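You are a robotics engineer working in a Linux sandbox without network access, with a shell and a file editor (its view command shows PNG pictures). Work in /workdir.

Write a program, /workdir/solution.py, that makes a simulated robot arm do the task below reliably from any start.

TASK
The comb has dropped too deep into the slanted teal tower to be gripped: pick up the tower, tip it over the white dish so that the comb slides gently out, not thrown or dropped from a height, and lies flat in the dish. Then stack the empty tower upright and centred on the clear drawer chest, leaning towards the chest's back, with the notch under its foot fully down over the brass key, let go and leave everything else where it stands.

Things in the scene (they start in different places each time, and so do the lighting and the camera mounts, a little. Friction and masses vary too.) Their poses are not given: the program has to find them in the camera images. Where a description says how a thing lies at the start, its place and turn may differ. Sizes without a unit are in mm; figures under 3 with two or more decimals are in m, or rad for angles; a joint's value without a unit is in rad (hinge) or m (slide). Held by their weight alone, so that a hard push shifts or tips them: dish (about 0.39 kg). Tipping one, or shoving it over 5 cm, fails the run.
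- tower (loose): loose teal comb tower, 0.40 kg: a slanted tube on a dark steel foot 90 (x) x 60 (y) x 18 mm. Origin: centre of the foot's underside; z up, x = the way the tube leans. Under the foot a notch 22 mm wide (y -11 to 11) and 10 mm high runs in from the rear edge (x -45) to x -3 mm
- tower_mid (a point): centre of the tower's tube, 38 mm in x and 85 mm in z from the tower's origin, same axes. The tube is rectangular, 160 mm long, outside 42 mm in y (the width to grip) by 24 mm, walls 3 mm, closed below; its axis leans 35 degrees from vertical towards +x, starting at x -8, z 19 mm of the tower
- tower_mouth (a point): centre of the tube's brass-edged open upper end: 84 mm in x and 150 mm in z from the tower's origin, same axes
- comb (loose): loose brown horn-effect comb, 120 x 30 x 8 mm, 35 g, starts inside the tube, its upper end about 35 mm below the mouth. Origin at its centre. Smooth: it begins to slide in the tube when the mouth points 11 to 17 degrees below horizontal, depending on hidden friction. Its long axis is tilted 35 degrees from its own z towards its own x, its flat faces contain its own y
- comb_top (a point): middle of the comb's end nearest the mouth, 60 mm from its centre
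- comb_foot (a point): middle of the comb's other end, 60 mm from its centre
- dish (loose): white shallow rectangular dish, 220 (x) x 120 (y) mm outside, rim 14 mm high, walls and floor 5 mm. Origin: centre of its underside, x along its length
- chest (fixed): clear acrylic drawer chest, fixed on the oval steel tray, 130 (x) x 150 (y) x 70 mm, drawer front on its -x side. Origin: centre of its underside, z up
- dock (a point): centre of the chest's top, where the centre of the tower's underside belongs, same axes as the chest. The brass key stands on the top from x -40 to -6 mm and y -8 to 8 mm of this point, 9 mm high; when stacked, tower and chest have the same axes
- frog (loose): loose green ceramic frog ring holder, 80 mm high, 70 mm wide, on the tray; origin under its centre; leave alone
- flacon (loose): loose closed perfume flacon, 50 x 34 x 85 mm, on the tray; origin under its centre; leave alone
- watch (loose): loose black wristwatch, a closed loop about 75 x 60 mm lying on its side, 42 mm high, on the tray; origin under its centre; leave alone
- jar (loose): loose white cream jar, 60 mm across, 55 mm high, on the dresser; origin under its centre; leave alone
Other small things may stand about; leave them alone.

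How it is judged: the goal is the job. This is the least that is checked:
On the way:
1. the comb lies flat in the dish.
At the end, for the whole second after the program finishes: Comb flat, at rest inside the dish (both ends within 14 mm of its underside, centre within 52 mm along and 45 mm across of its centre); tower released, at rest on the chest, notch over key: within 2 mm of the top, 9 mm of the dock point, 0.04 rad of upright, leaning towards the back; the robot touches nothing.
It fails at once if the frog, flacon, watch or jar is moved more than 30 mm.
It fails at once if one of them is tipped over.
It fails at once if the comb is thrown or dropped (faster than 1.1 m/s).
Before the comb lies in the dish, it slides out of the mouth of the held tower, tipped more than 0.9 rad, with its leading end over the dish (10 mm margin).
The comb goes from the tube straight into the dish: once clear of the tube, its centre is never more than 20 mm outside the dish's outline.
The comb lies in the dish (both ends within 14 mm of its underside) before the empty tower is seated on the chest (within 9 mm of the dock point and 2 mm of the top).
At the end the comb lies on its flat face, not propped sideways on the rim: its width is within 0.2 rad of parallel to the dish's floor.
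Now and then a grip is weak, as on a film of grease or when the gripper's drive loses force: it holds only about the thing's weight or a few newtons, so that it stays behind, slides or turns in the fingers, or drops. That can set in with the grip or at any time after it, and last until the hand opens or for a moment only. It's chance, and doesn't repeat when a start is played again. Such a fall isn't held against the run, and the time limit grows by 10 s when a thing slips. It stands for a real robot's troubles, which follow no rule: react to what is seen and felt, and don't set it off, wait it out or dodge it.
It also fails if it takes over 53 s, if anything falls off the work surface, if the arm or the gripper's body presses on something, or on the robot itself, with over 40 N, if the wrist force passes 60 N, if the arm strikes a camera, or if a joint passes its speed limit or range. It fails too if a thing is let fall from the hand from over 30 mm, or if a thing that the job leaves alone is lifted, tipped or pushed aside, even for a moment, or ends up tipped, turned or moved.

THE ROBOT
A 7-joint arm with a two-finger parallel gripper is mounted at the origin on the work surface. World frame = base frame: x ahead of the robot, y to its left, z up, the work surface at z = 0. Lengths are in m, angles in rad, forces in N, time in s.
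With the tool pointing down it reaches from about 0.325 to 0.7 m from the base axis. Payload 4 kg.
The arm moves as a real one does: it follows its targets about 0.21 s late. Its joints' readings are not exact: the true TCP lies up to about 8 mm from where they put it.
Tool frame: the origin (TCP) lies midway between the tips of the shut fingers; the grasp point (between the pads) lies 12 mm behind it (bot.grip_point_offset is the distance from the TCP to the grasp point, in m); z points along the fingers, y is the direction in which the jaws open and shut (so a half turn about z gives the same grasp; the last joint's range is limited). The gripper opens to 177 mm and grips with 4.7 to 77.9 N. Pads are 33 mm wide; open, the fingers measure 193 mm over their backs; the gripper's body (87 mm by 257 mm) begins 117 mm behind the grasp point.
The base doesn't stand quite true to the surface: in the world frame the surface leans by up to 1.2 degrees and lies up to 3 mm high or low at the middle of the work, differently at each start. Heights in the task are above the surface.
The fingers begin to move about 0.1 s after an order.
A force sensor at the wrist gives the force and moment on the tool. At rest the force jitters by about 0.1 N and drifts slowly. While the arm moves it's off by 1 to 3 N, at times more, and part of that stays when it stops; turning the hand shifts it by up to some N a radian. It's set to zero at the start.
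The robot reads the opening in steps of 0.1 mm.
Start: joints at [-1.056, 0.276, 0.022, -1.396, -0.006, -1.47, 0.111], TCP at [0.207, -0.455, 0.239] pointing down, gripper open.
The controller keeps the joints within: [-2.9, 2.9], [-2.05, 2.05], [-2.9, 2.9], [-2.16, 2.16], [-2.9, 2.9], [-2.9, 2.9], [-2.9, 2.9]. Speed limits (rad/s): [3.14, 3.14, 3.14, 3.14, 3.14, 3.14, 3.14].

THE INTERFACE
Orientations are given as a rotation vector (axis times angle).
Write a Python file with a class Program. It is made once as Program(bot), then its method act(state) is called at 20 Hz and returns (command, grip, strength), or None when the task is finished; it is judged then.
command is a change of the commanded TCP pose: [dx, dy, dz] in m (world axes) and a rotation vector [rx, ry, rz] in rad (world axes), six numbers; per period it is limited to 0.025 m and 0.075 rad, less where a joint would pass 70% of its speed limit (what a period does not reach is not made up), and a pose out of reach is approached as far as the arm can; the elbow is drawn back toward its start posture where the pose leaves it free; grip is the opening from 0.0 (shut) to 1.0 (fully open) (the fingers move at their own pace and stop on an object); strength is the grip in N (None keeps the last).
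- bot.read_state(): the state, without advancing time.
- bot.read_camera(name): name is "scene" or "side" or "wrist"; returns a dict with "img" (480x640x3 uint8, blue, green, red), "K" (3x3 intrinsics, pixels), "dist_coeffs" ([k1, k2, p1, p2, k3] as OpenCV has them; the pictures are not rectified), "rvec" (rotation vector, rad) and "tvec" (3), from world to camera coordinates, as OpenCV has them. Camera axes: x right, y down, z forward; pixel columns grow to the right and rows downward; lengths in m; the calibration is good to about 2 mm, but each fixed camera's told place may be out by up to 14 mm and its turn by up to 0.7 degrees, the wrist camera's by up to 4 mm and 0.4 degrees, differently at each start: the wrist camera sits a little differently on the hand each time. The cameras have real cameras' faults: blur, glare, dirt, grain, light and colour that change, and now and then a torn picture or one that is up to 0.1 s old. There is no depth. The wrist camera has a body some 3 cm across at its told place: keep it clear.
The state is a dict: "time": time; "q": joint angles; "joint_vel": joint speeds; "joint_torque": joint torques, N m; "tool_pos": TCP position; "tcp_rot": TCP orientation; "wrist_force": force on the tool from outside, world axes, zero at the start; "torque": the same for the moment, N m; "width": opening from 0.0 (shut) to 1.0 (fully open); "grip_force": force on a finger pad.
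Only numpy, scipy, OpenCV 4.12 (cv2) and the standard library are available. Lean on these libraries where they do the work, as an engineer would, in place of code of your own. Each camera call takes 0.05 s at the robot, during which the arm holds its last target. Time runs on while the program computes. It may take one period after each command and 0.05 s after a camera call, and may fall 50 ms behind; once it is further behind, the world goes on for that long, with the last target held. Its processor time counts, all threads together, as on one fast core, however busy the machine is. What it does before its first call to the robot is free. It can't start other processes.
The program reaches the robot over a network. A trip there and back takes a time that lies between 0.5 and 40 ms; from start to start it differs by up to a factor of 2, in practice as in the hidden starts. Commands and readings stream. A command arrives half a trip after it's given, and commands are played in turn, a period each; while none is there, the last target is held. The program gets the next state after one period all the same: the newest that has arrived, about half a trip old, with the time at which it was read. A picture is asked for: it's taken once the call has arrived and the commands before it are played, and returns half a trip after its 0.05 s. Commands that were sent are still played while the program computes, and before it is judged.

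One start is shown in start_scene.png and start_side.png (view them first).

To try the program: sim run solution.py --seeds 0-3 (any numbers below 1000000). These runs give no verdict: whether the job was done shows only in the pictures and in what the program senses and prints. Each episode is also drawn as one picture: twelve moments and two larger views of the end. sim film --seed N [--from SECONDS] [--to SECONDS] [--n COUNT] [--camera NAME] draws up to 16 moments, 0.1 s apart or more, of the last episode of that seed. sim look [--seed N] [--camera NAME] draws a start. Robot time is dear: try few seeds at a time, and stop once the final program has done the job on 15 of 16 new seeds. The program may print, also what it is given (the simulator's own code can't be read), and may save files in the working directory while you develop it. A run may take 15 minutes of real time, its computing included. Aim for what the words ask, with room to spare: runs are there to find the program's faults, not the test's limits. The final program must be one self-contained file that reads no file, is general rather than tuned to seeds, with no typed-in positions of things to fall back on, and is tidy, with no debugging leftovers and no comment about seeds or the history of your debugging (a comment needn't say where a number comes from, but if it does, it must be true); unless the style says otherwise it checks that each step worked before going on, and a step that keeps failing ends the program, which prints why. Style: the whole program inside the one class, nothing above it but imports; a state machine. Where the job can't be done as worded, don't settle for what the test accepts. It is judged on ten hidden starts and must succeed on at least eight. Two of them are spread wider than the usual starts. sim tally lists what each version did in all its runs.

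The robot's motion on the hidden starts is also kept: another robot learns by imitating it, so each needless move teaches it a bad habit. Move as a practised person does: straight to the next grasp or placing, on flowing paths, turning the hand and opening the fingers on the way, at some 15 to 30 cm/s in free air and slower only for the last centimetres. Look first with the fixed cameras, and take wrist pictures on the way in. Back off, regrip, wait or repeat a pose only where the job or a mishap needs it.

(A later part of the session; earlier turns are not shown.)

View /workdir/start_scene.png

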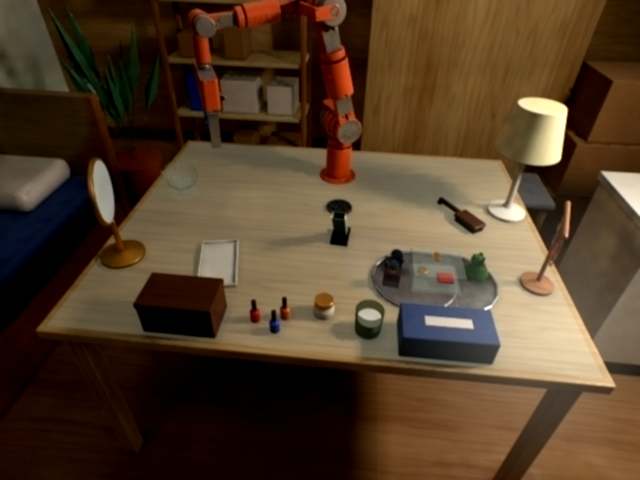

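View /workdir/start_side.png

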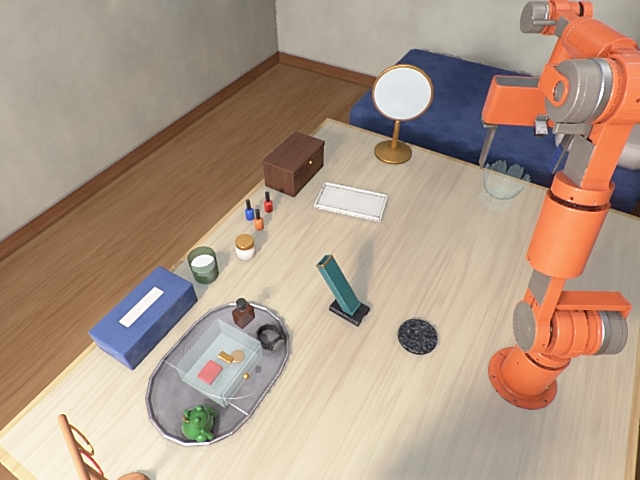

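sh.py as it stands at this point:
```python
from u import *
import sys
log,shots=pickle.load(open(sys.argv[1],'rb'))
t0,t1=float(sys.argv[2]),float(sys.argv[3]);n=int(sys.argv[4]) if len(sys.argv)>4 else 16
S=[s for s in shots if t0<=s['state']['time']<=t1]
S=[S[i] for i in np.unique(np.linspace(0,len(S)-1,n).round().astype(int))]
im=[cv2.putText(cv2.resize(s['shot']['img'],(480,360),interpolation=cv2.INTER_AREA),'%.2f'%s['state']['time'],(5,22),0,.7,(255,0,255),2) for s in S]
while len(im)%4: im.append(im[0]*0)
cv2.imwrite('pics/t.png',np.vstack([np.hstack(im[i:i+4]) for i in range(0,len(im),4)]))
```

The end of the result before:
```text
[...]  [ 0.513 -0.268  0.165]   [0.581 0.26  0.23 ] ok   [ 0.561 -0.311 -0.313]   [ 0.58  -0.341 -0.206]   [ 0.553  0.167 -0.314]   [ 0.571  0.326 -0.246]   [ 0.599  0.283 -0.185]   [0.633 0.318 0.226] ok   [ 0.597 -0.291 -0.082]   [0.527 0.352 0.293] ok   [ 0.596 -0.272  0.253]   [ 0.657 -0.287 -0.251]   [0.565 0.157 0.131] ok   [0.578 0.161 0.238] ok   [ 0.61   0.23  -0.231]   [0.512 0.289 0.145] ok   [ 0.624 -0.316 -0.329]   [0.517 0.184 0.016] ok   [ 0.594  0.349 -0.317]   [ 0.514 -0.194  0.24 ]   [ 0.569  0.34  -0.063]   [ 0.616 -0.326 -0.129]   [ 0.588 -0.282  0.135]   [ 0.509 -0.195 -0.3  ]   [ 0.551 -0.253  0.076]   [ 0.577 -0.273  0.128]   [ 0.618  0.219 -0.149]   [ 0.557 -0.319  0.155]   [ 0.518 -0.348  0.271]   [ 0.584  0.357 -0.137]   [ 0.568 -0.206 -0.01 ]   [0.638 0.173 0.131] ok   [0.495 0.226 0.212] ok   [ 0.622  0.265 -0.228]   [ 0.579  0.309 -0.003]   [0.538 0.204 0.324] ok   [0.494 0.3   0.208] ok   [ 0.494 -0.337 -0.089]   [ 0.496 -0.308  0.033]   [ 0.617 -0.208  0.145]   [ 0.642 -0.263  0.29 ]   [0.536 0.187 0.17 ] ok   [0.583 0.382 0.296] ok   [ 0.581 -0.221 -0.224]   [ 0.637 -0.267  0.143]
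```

```bash
cd /workdir && sim run solution.py --seeds 207,103 | tee o.txt; cat > ends.py <<'E'
import cv2,sys,glob,os,numpy as np
ims=[]
for s in sys.argv[1:]:
    f=max(glob.glob(f'pics/film_*_{s}.png'),key=os.path.getmtime);im=cv2.imread(f)[675:]
    ims.append(cv2.putText(cv2.resize(im,None,fx=.83,fy=.83,interpolation=cv2.INTER_AREA),s,(5,45),0,.9,(255,0,255),2))
if len(ims)%2: ims.append(ims[0]*0)
cv2.imwrite('pics/t.png',np.vstack([np.hstack(ims[i:i+2]) for i in range(0,len(ims),2)]))
E
python3 ends.py 200 201 202 203 204 205 206 207
```

View /workdir/pics/t.png

```text
seed 207: ran (21.4 s, 0.47 s of it while the program computed)
  peaks (forces smoothed over 0.04 s; joint_speed as a share of its limit): {'wrist_N': 7.91, 'joint_speed': 0.45}
  printed:
      0.0 s  survey
      0.0 s  approach
      4.9 s  grip
      5.6 s  carry
      8.5 s  pour
     11.9 s  bring
     16.4 s  seat
     18.7 s  release
    Done: the comb lies in the dish and the tower stands on the chest.
seed 103: ran (20.27 s, 0.28 s of it while the program computed)
  peaks (forces smoothed over 0.04 s; joint_speed as a share of its limit): {'wrist_N': 7.28, 'joint_speed': 0.48}
  printed:
      0.0 s  survey
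      0.0 s  approach
      4.7 s  grip
      5.3 s  carry
      8.3 s  pour
     11.6 s  bring
     15.8 s  seat
     17.6 s  release
    Done: the comb lies in the dish and the tower stands on the chest.
seed 103 drawn, picture: /workdir/pics/film_97_103.png
seed 207 drawn, picture: /workdir/pics/film_97_207.png
2 run
```

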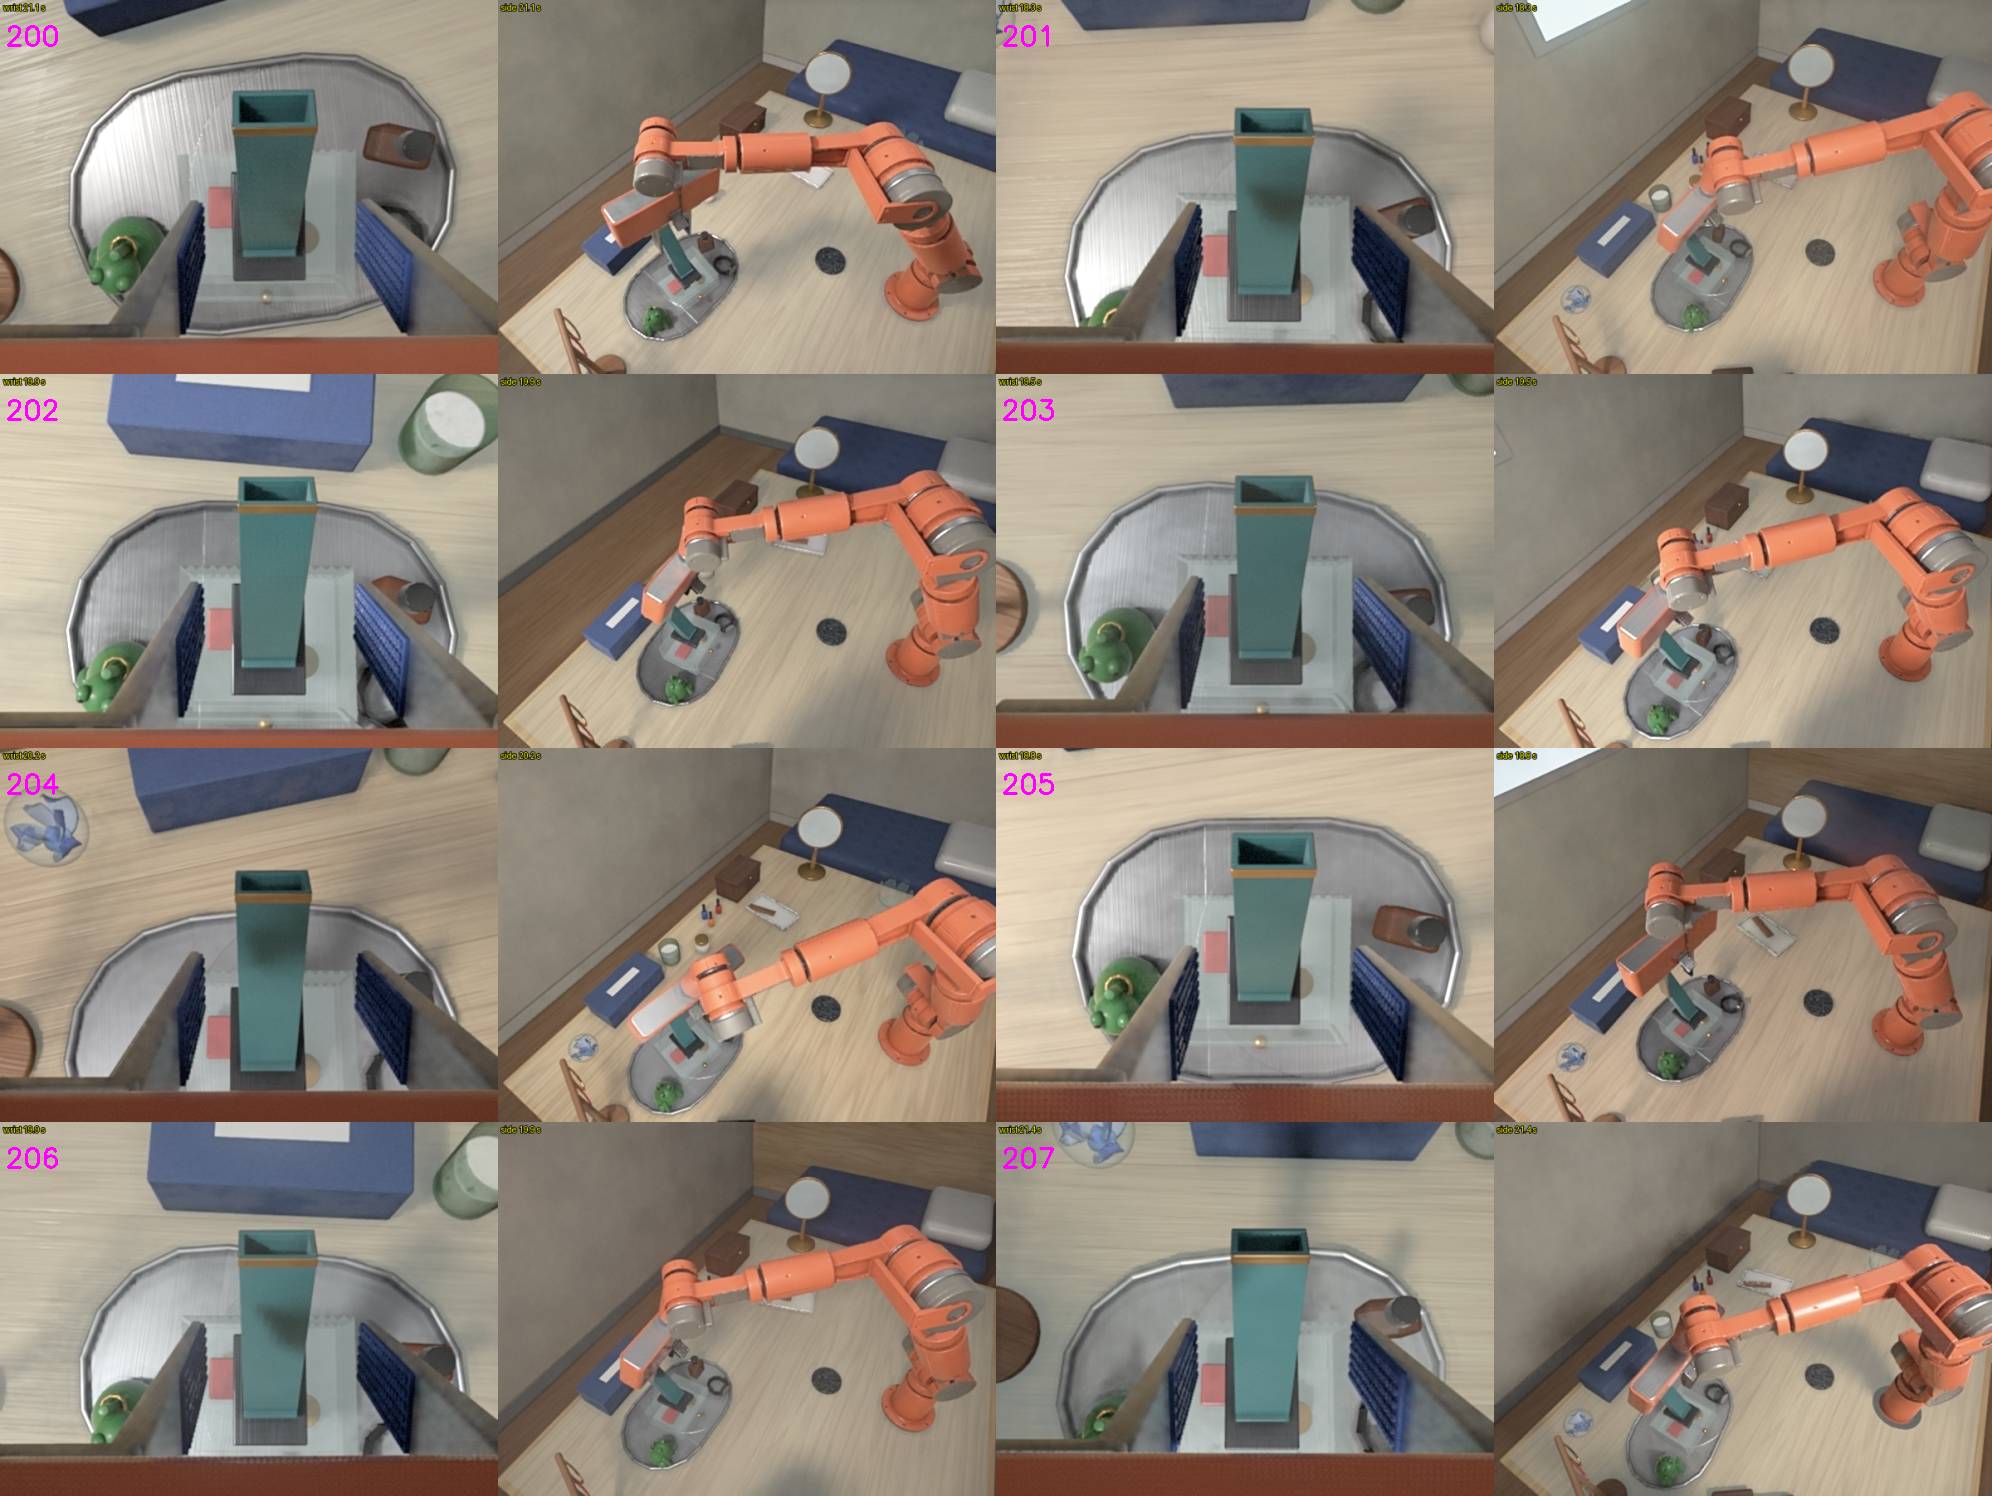

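```bash
cd /workdir && sim film --seed 204 --from 8.4 --to 12 --n 16 --camera side; sim film --seed 204 --from 8.4 --to 12.9 --n 16 --camera wrist
```

```text
picture: /workdir/pics/part_6_204.png
picture: /workdir/pics/part_7_204.png
```

View /workdir/pics/part_7_204.png

```bash
cd /workdir && python3 -c "
import cv2,numpy as np
o=[]
for f,x,y in (('62_204',930,870),('97_207',920,870),('62_205',930,900)):
    im=cv2.imread('pics/film_%s.png'%f);o.append(cv2.resize(im[y-40:y+40,x-55:x+55],None,fx=6,fy=6,interpolation=cv2.INTER_CUBIC))
cv2.imwrite('pics/t.png',np.hstack(o))"
```

View /workdir/pics/t.png

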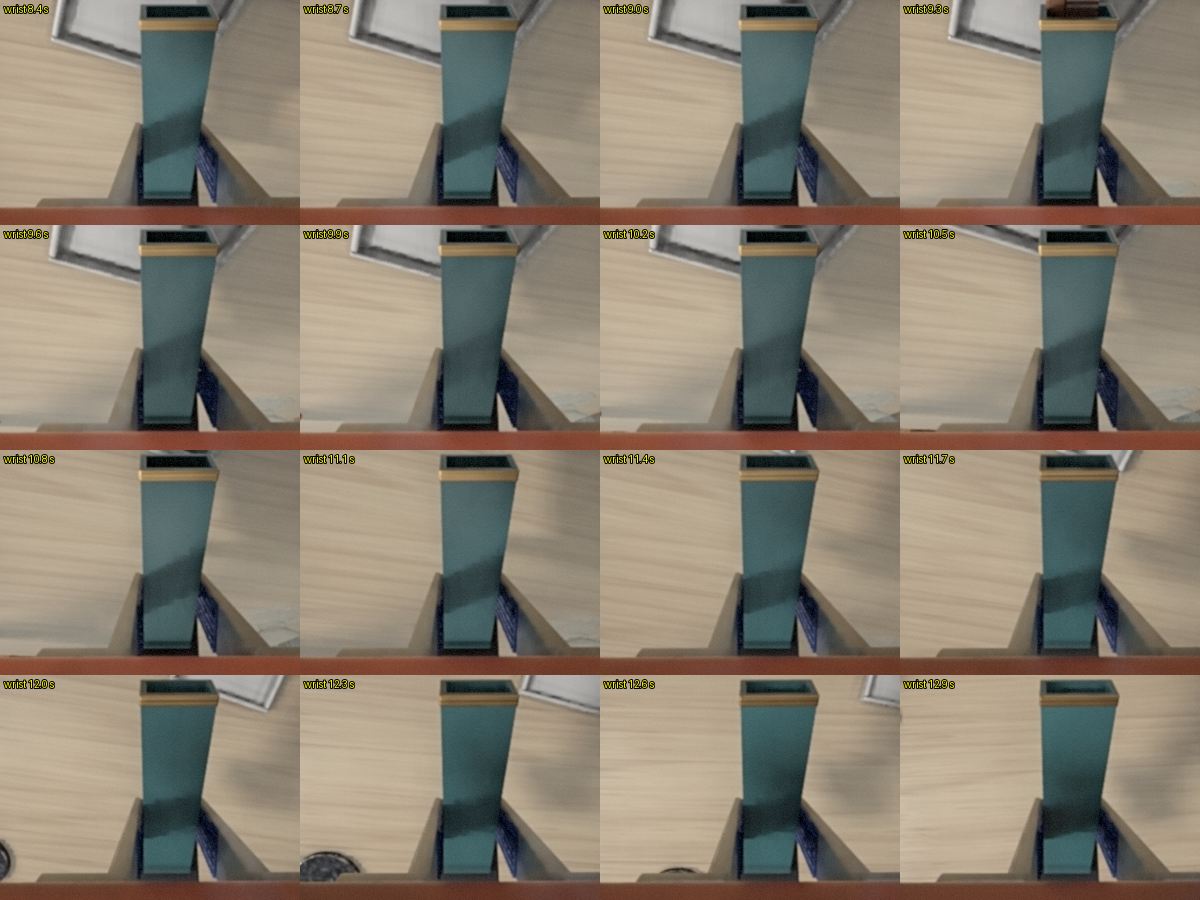

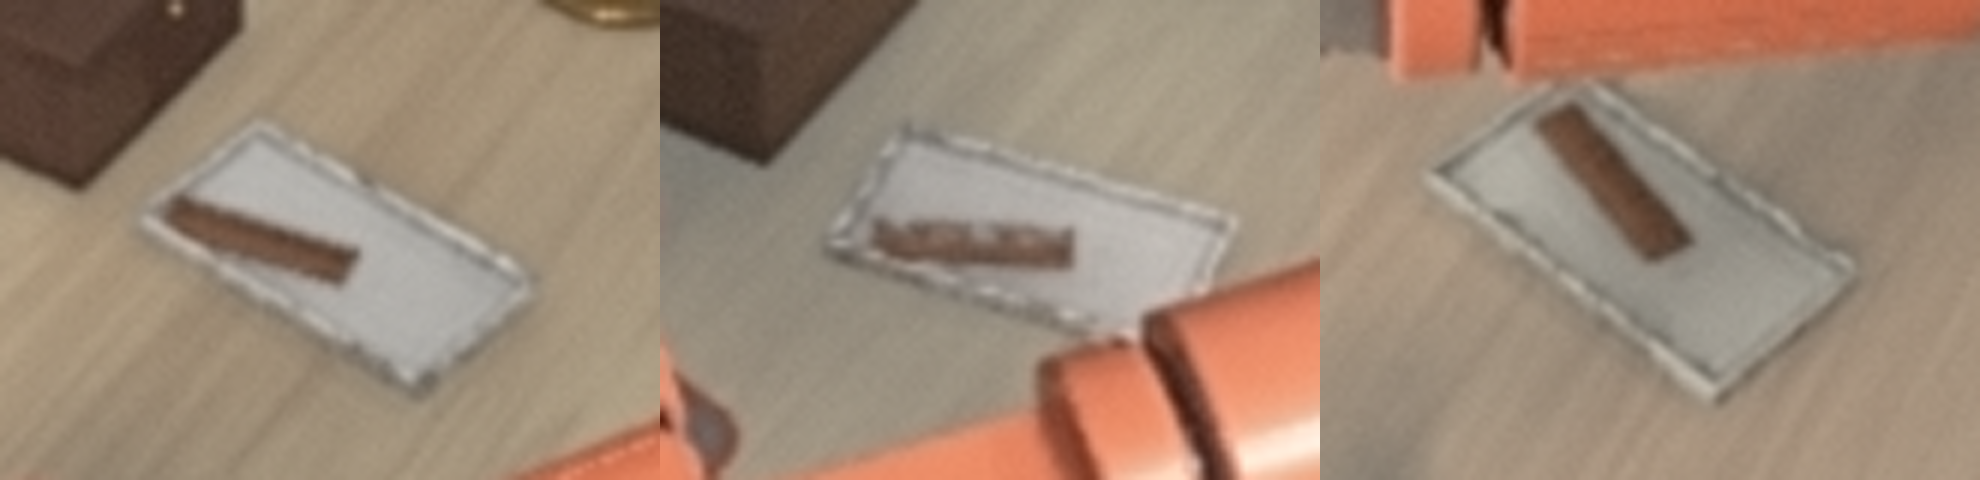

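```bash
cd /workdir && awk 'length>120{print FNR": "length}' solution.py; sim run solution.py --seeds 400-407 > o.txt; grep -vE "^ +[0-9.]+ s  (survey|approach|grip|carry|pour|bring|seat|release)$|printed|drawn" o.txt | sed 's/(forces.*limit)//'; python3 ends.py 400 401 402 403 404 405 406 407
```

View /workdir/pics/t.png

```text
seed 400: ran (19.12 s, 0.23 s of it while the program computed)
  peaks : {'wrist_N': 12.75, 'joint_speed': 0.31}
    Done: the comb lies in the dish and the tower stands on the chest.
seed 401: ran (19.77 s, 0.27 s of it while the program computed)
  peaks : {'wrist_N': 6.5, 'joint_speed': 0.29}
    Done: the comb lies in the dish and the tower stands on the chest.
seed 402: ran (23.54 s, 0.25 s of it while the program computed)
  peaks : {'wrist_N': 13.92, 'joint_speed': 0.43}
      5.3 s  restage
      8.1 s  regrip
    Done: the comb lies in the dish and the tower stands on the chest.
seed 403: ran (19.63 s, 0.2 s of it while the program computed)
  peaks : {'wrist_N': 8.07, 'joint_speed': 0.24}
    Done: the comb lies in the dish and the tower stands on the chest.
seed 404: ran (20.16 s, 0.16 s of it while the program computed)
  peaks : {'wrist_N': 7.2, 'joint_speed': 0.56}
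    Done: the comb lies in the dish and the tower stands on the chest.
seed 405: ran (18.77 s, 0.54 s of it while the program computed)
  peaks : {'wrist_N': 12.02, 'joint_speed': 0.32}
    Done: the comb lies in the dish and the tower stands on the chest.
seed 406: ran (19.87 s, 0.24 s of it while the program computed)
  peaks : {'wrist_N': 8.83, 'joint_speed': 0.62}
    Done: the comb lies in the dish and the tower stands on the chest.
seed 407: ran (20.33 s, 0.23 s of it while the program computed)
  peaks : {'wrist_N': 8.65, 'joint_speed': 0.32}
    The tower shifted a little in the fingers.
    Done: the comb lies in the dish and the tower stands on the chest.
8 run
```

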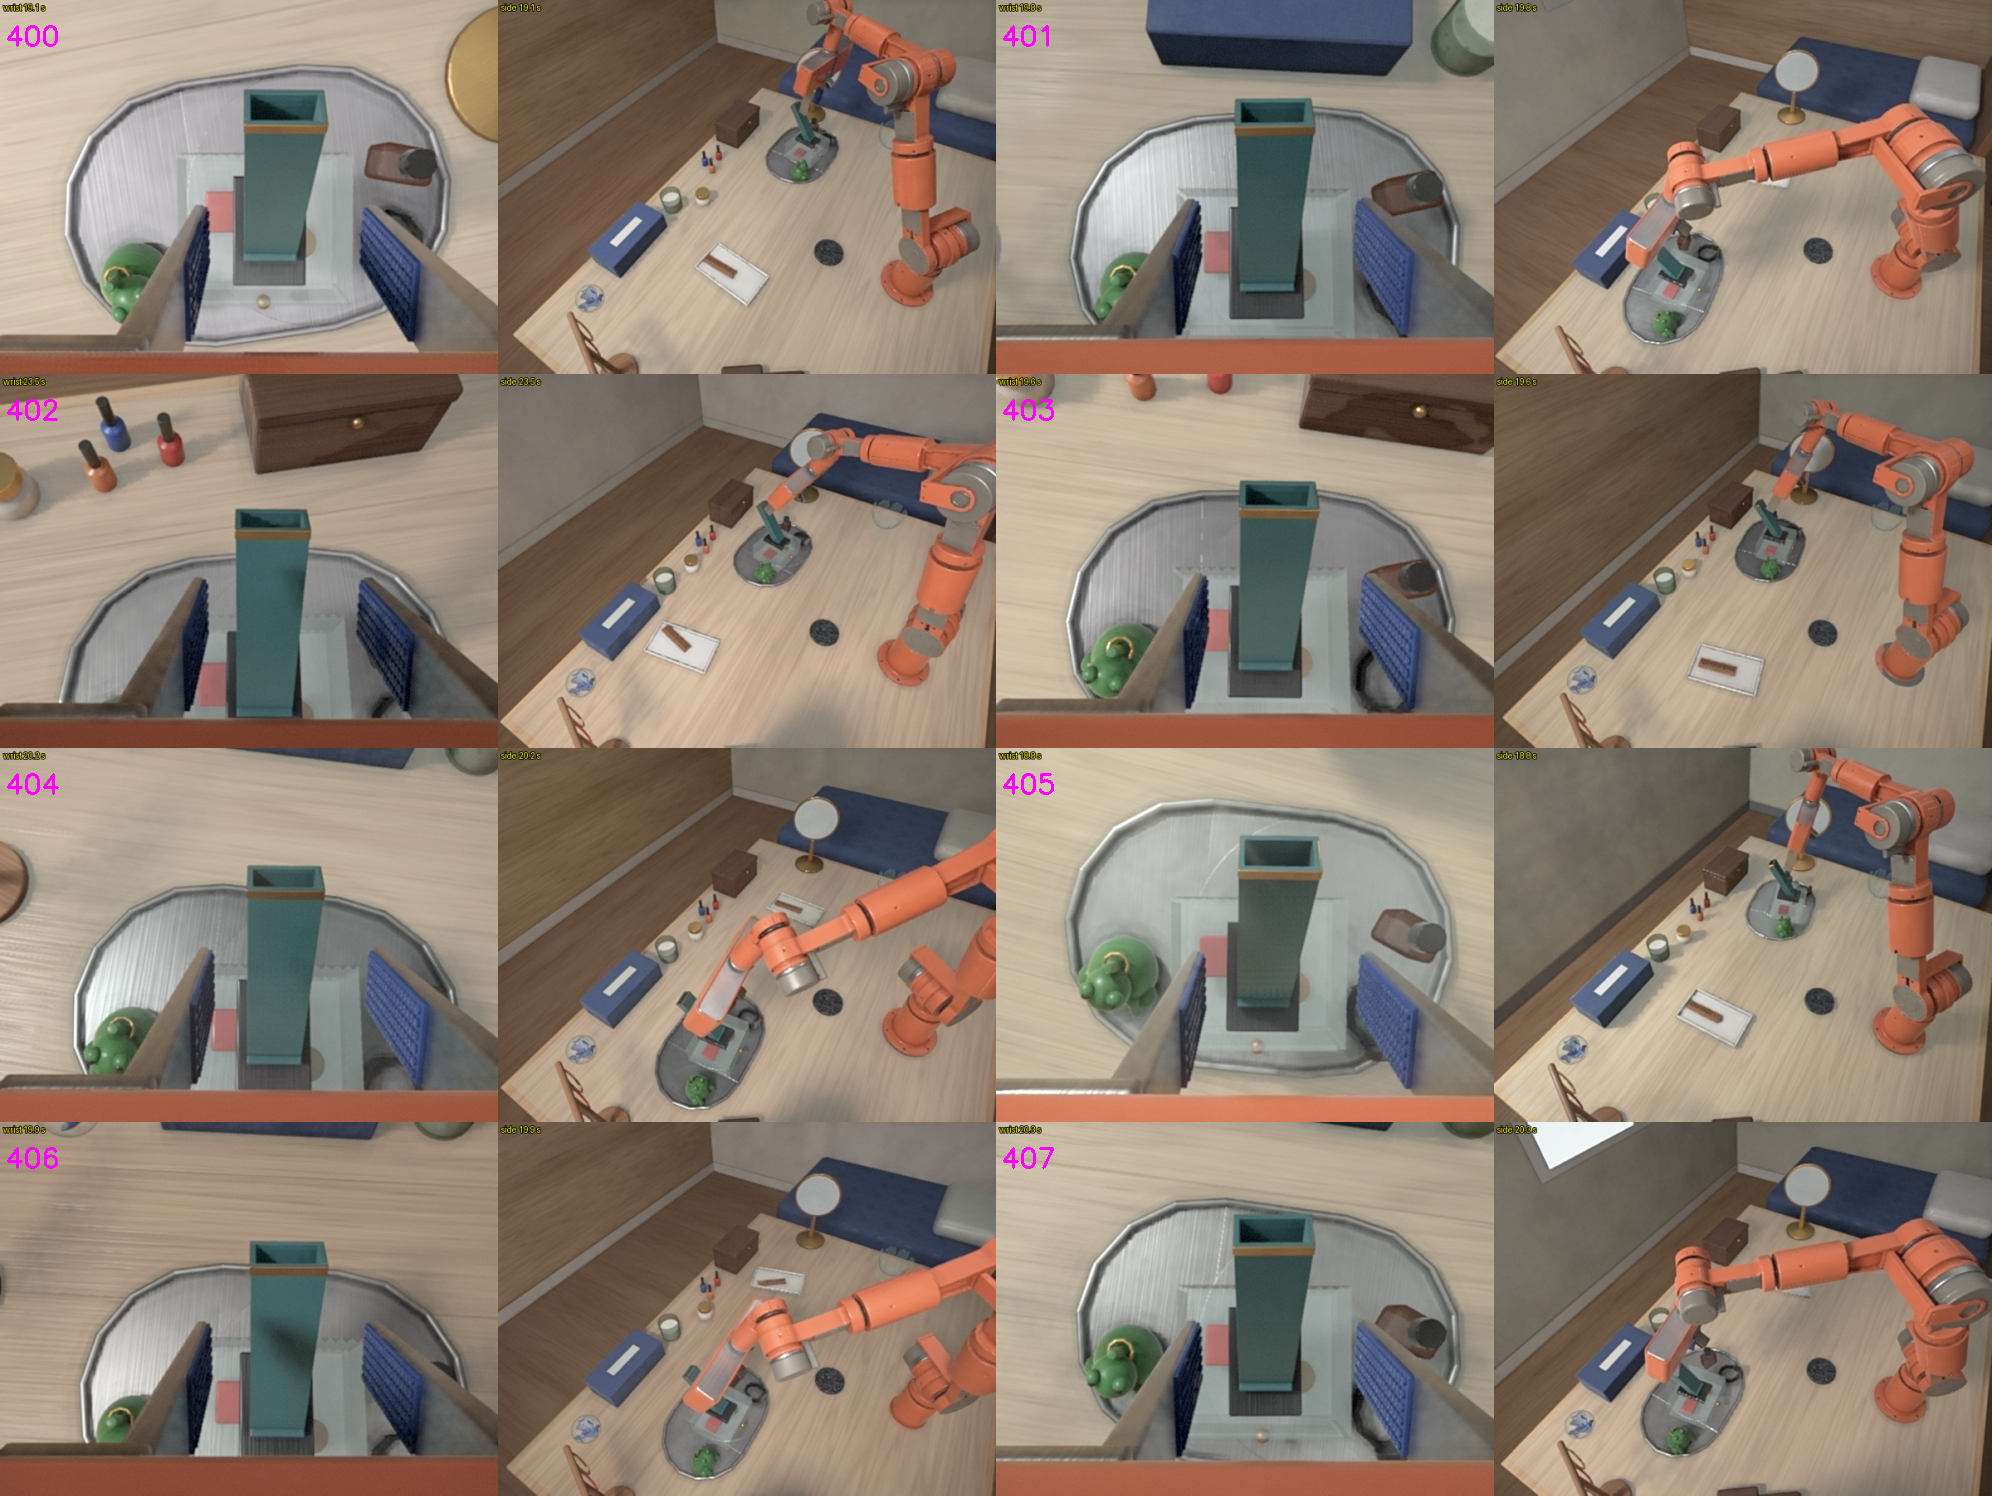

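```bash
cd /workdir && sim run solution.py --seeds 408-415 > o2.txt; grep -vE "^ +[0-9.]+ s  (survey|approach|grip|carry|pour|bring|seat|release)$|printed|drawn" o2.txt | sed 's/(forces.*limit)//'; python3 ends.py 408 409 410 411 412 413 414 415
```

View /workdir/pics/t.png

```text
seed 408: ran (19.29 s, 0.24 s of it while the program computed)
  peaks : {'wrist_N': 8.65, 'joint_speed': 0.43}
    Done: the comb lies in the dish and the tower stands on the chest.
seed 409: ran (20.57 s, 0.17 s of it while the program computed)
  peaks : {'wrist_N': 8.45, 'joint_speed': 0.21}
    The tower shifted a little in the fingers.
    Done: the comb lies in the dish and the tower stands on the chest.
seed 410: ran (20.72 s, 0.23 s of it while the program computed)
  peaks : {'wrist_N': 7.57, 'joint_speed': 0.57}
    Done: the comb lies in the dish and the tower stands on the chest.
seed 411: ran (19.74 s, 0.17 s of it while the program computed)
  peaks : {'wrist_N': 8.88, 'joint_speed': 0.38}
    Done: the comb lies in the dish and the tower stands on the chest.
seed 412: ran (18.27 s, 0.36 s of it while the program computed)
  peaks : {'wrist_N': 7.15, 'joint_speed': 0.29}
    Done: the comb lies in the dish and the tower stands on the chest.
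seed 413: ran (23.92 s, 0.3 s of it while the program computed)
  peaks : {'wrist_N': 13.4, 'joint_speed': 0.51}
      5.2 s  restage
      8.2 s  regrip
    Done: the comb lies in the dish and the tower stands on the chest.
seed 414: ran (19.14 s, 0.23 s of it while the program computed)
  peaks : {'wrist_N': 8.57, 'joint_speed': 0.45}
    The tower shifted a little in the fingers.
    Done: the comb lies in the dish and the tower stands on the chest.
seed 415: ran (19.17 s, 0.42 s of it while the program computed)
  peaks : {'wrist_N': 7.38, 'joint_speed': 0.24}
    Done: the comb lies in the dish and the tower stands on the chest.
8 run
```

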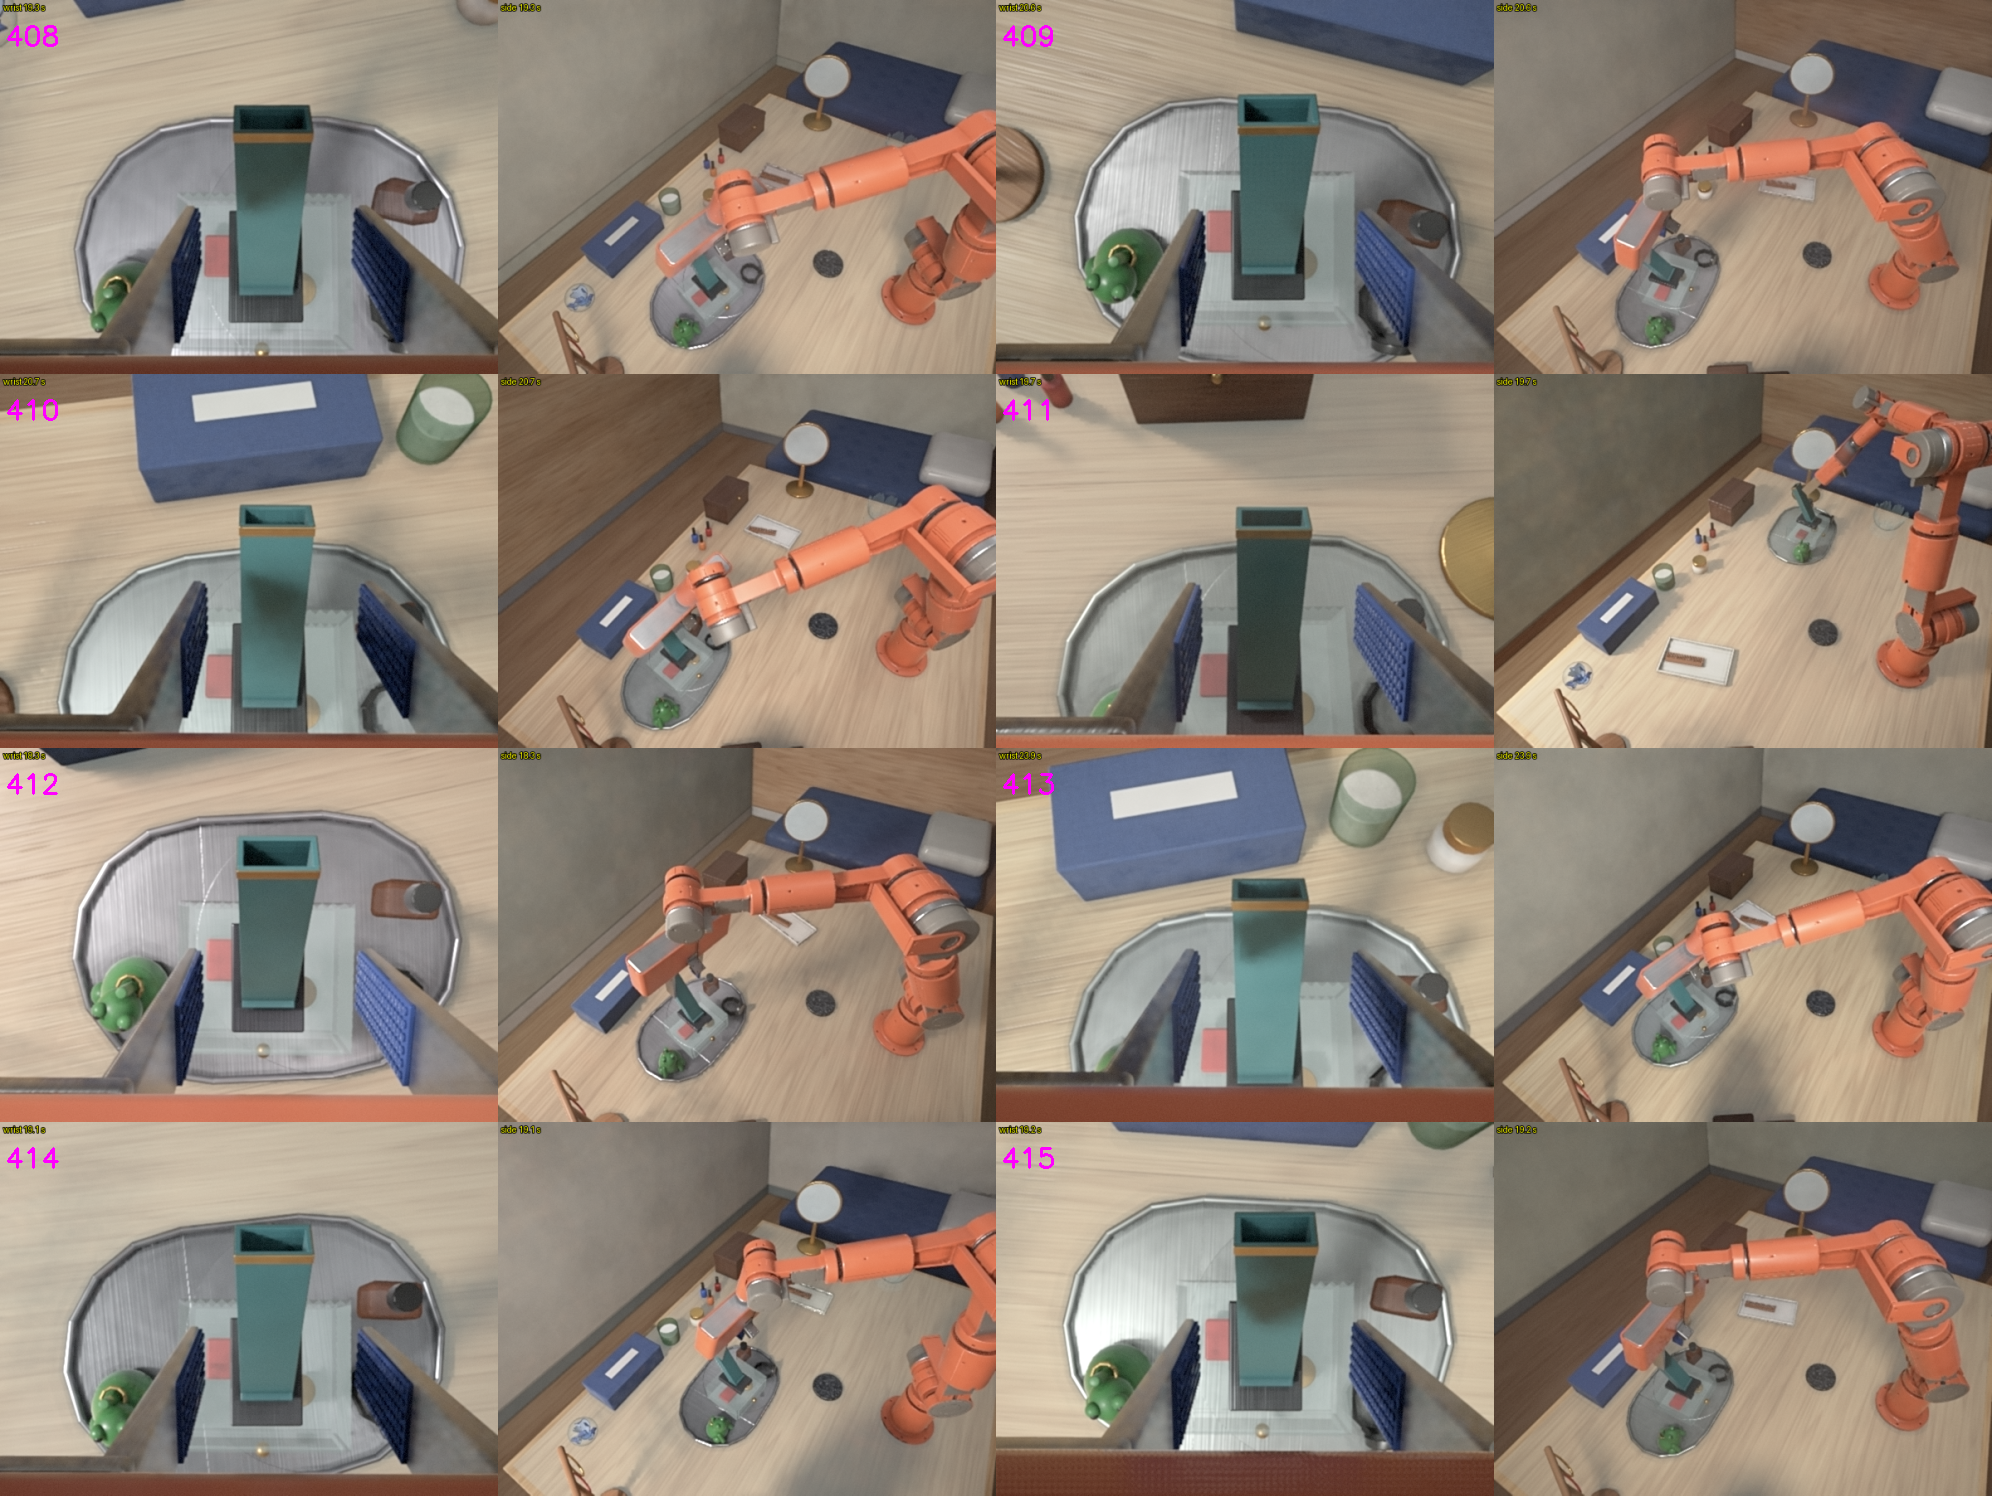

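```bash
cd /workdir && a=$(sim film --seed 401 --from 14.5 --to 15 --n 2 --camera scene | awk '{print $2}'); b=$(sim film --seed 407 --from 14.5 --to 15 --n 2 --camera scene| awk '{print $2}'); python3 -c "
import cv2,numpy as np
I=[cv2.imread(f) for f in ('$a','$b')];print(I[0].shape)
cv2.imwrite('pics/t.png',np.vstack([cv2.resize(i,(1800,int(1800*i.shape[0]/i.shape[1])),interpolation=cv2.INTER_CUBIC) for i in I]))"; sim tally | tail -25; head -12 solution.py; grep -niE "seed|debug|open\(|pickle" solution.py
```

View /workdir/pics/t.png

```text
(450, 1200, 3)
versions 1-6: 28 runs
version 7, dev.py: 4 runs, on seeds 20-21,25,27; peak wrist force 60 N, highest fall 82 mm, largest shift of a thing to be left alone 2 mm
version 8, dev.py: 4 runs, on seeds 20-21,25,27; peak wrist force 21 N, highest fall 74 mm, largest shift of a thing to be left alone 2 mm
version 9, dev.py: 4 runs, on seeds 20-21,25,27; peak wrist force 10 N, highest fall 90 mm, largest shift of a thing to be left alone 5 mm
version 10, dev.py: 2 runs, on seeds 20-21; peak wrist force 22 N, highest fall 4 mm, largest shift of a thing to be left alone 0 mm
version 11, dev.py: 2 runs, on seeds 20-21; peak wrist force 7 N, highest fall 75 mm, largest shift of a thing to be left alone 0 mm
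version 12, dev.py: 2 runs, on seeds 21,25; peak wrist force 11 N, highest fall 2 mm, largest shift of a thing to be left alone 0 mm
version 13, dev.py: 4 runs, on seeds 100-103; peak wrist force 24 N, highest fall 4 mm, largest shift of a thing to be left alone 0 mm
version 14, dev.py: 4 runs, on seeds 22,100,102-103; peak wrist force 13 N, highest fall 4 mm, largest shift of a thing to be left alone 0 mm
version 15, solution.py: 8 runs, on seeds 200-207; peak wrist force 10 N, highest fall 4 mm, largest shift of a thing to be left alone 0 mm
version 16, dev.py: 1 runs, on seeds 207; peak wrist force 2 N, highest fall 0 mm, largest shift of a thing to be left alone 0 mm
version 17, cap2.py: 32 runs, on seeds 300-331; peak wrist force 1 N, highest fall 0 mm, largest shift of a thing to be left alone 0 mm
version 18, solution.py as it stands: 18 runs, on seeds 103,207,400-415; peak wrist force 14 N, highest fall 5 mm, largest shift of a thing to be left alone 0 mm
import itertools
from collections import deque
from functools import partial

import cv2
import numpy as np
from scipy.spatial.transform import Rotation


class Program:
    """Tips the comb out of the tower into the dish, then seats the tower on the chest.
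```

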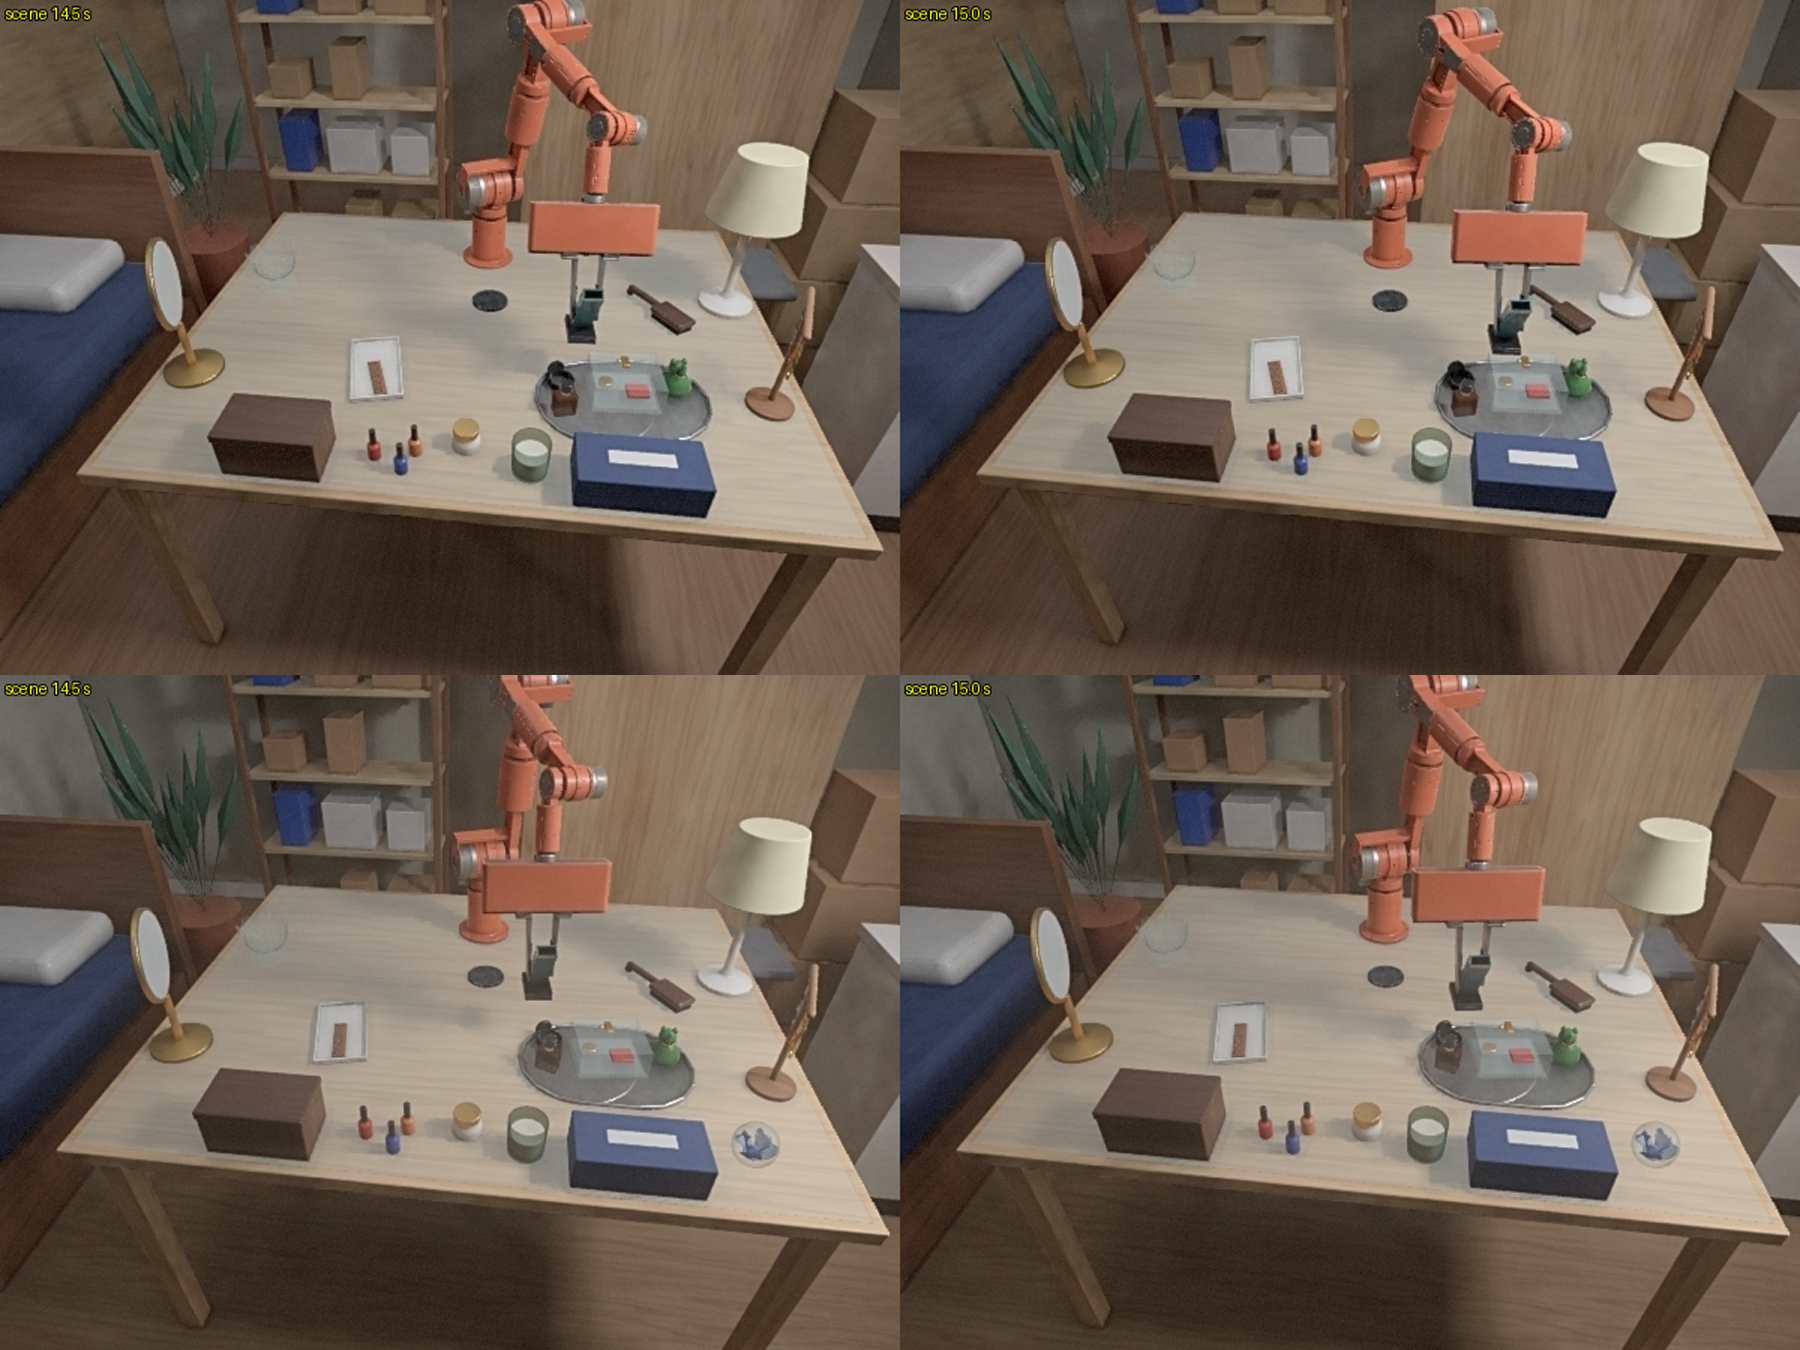

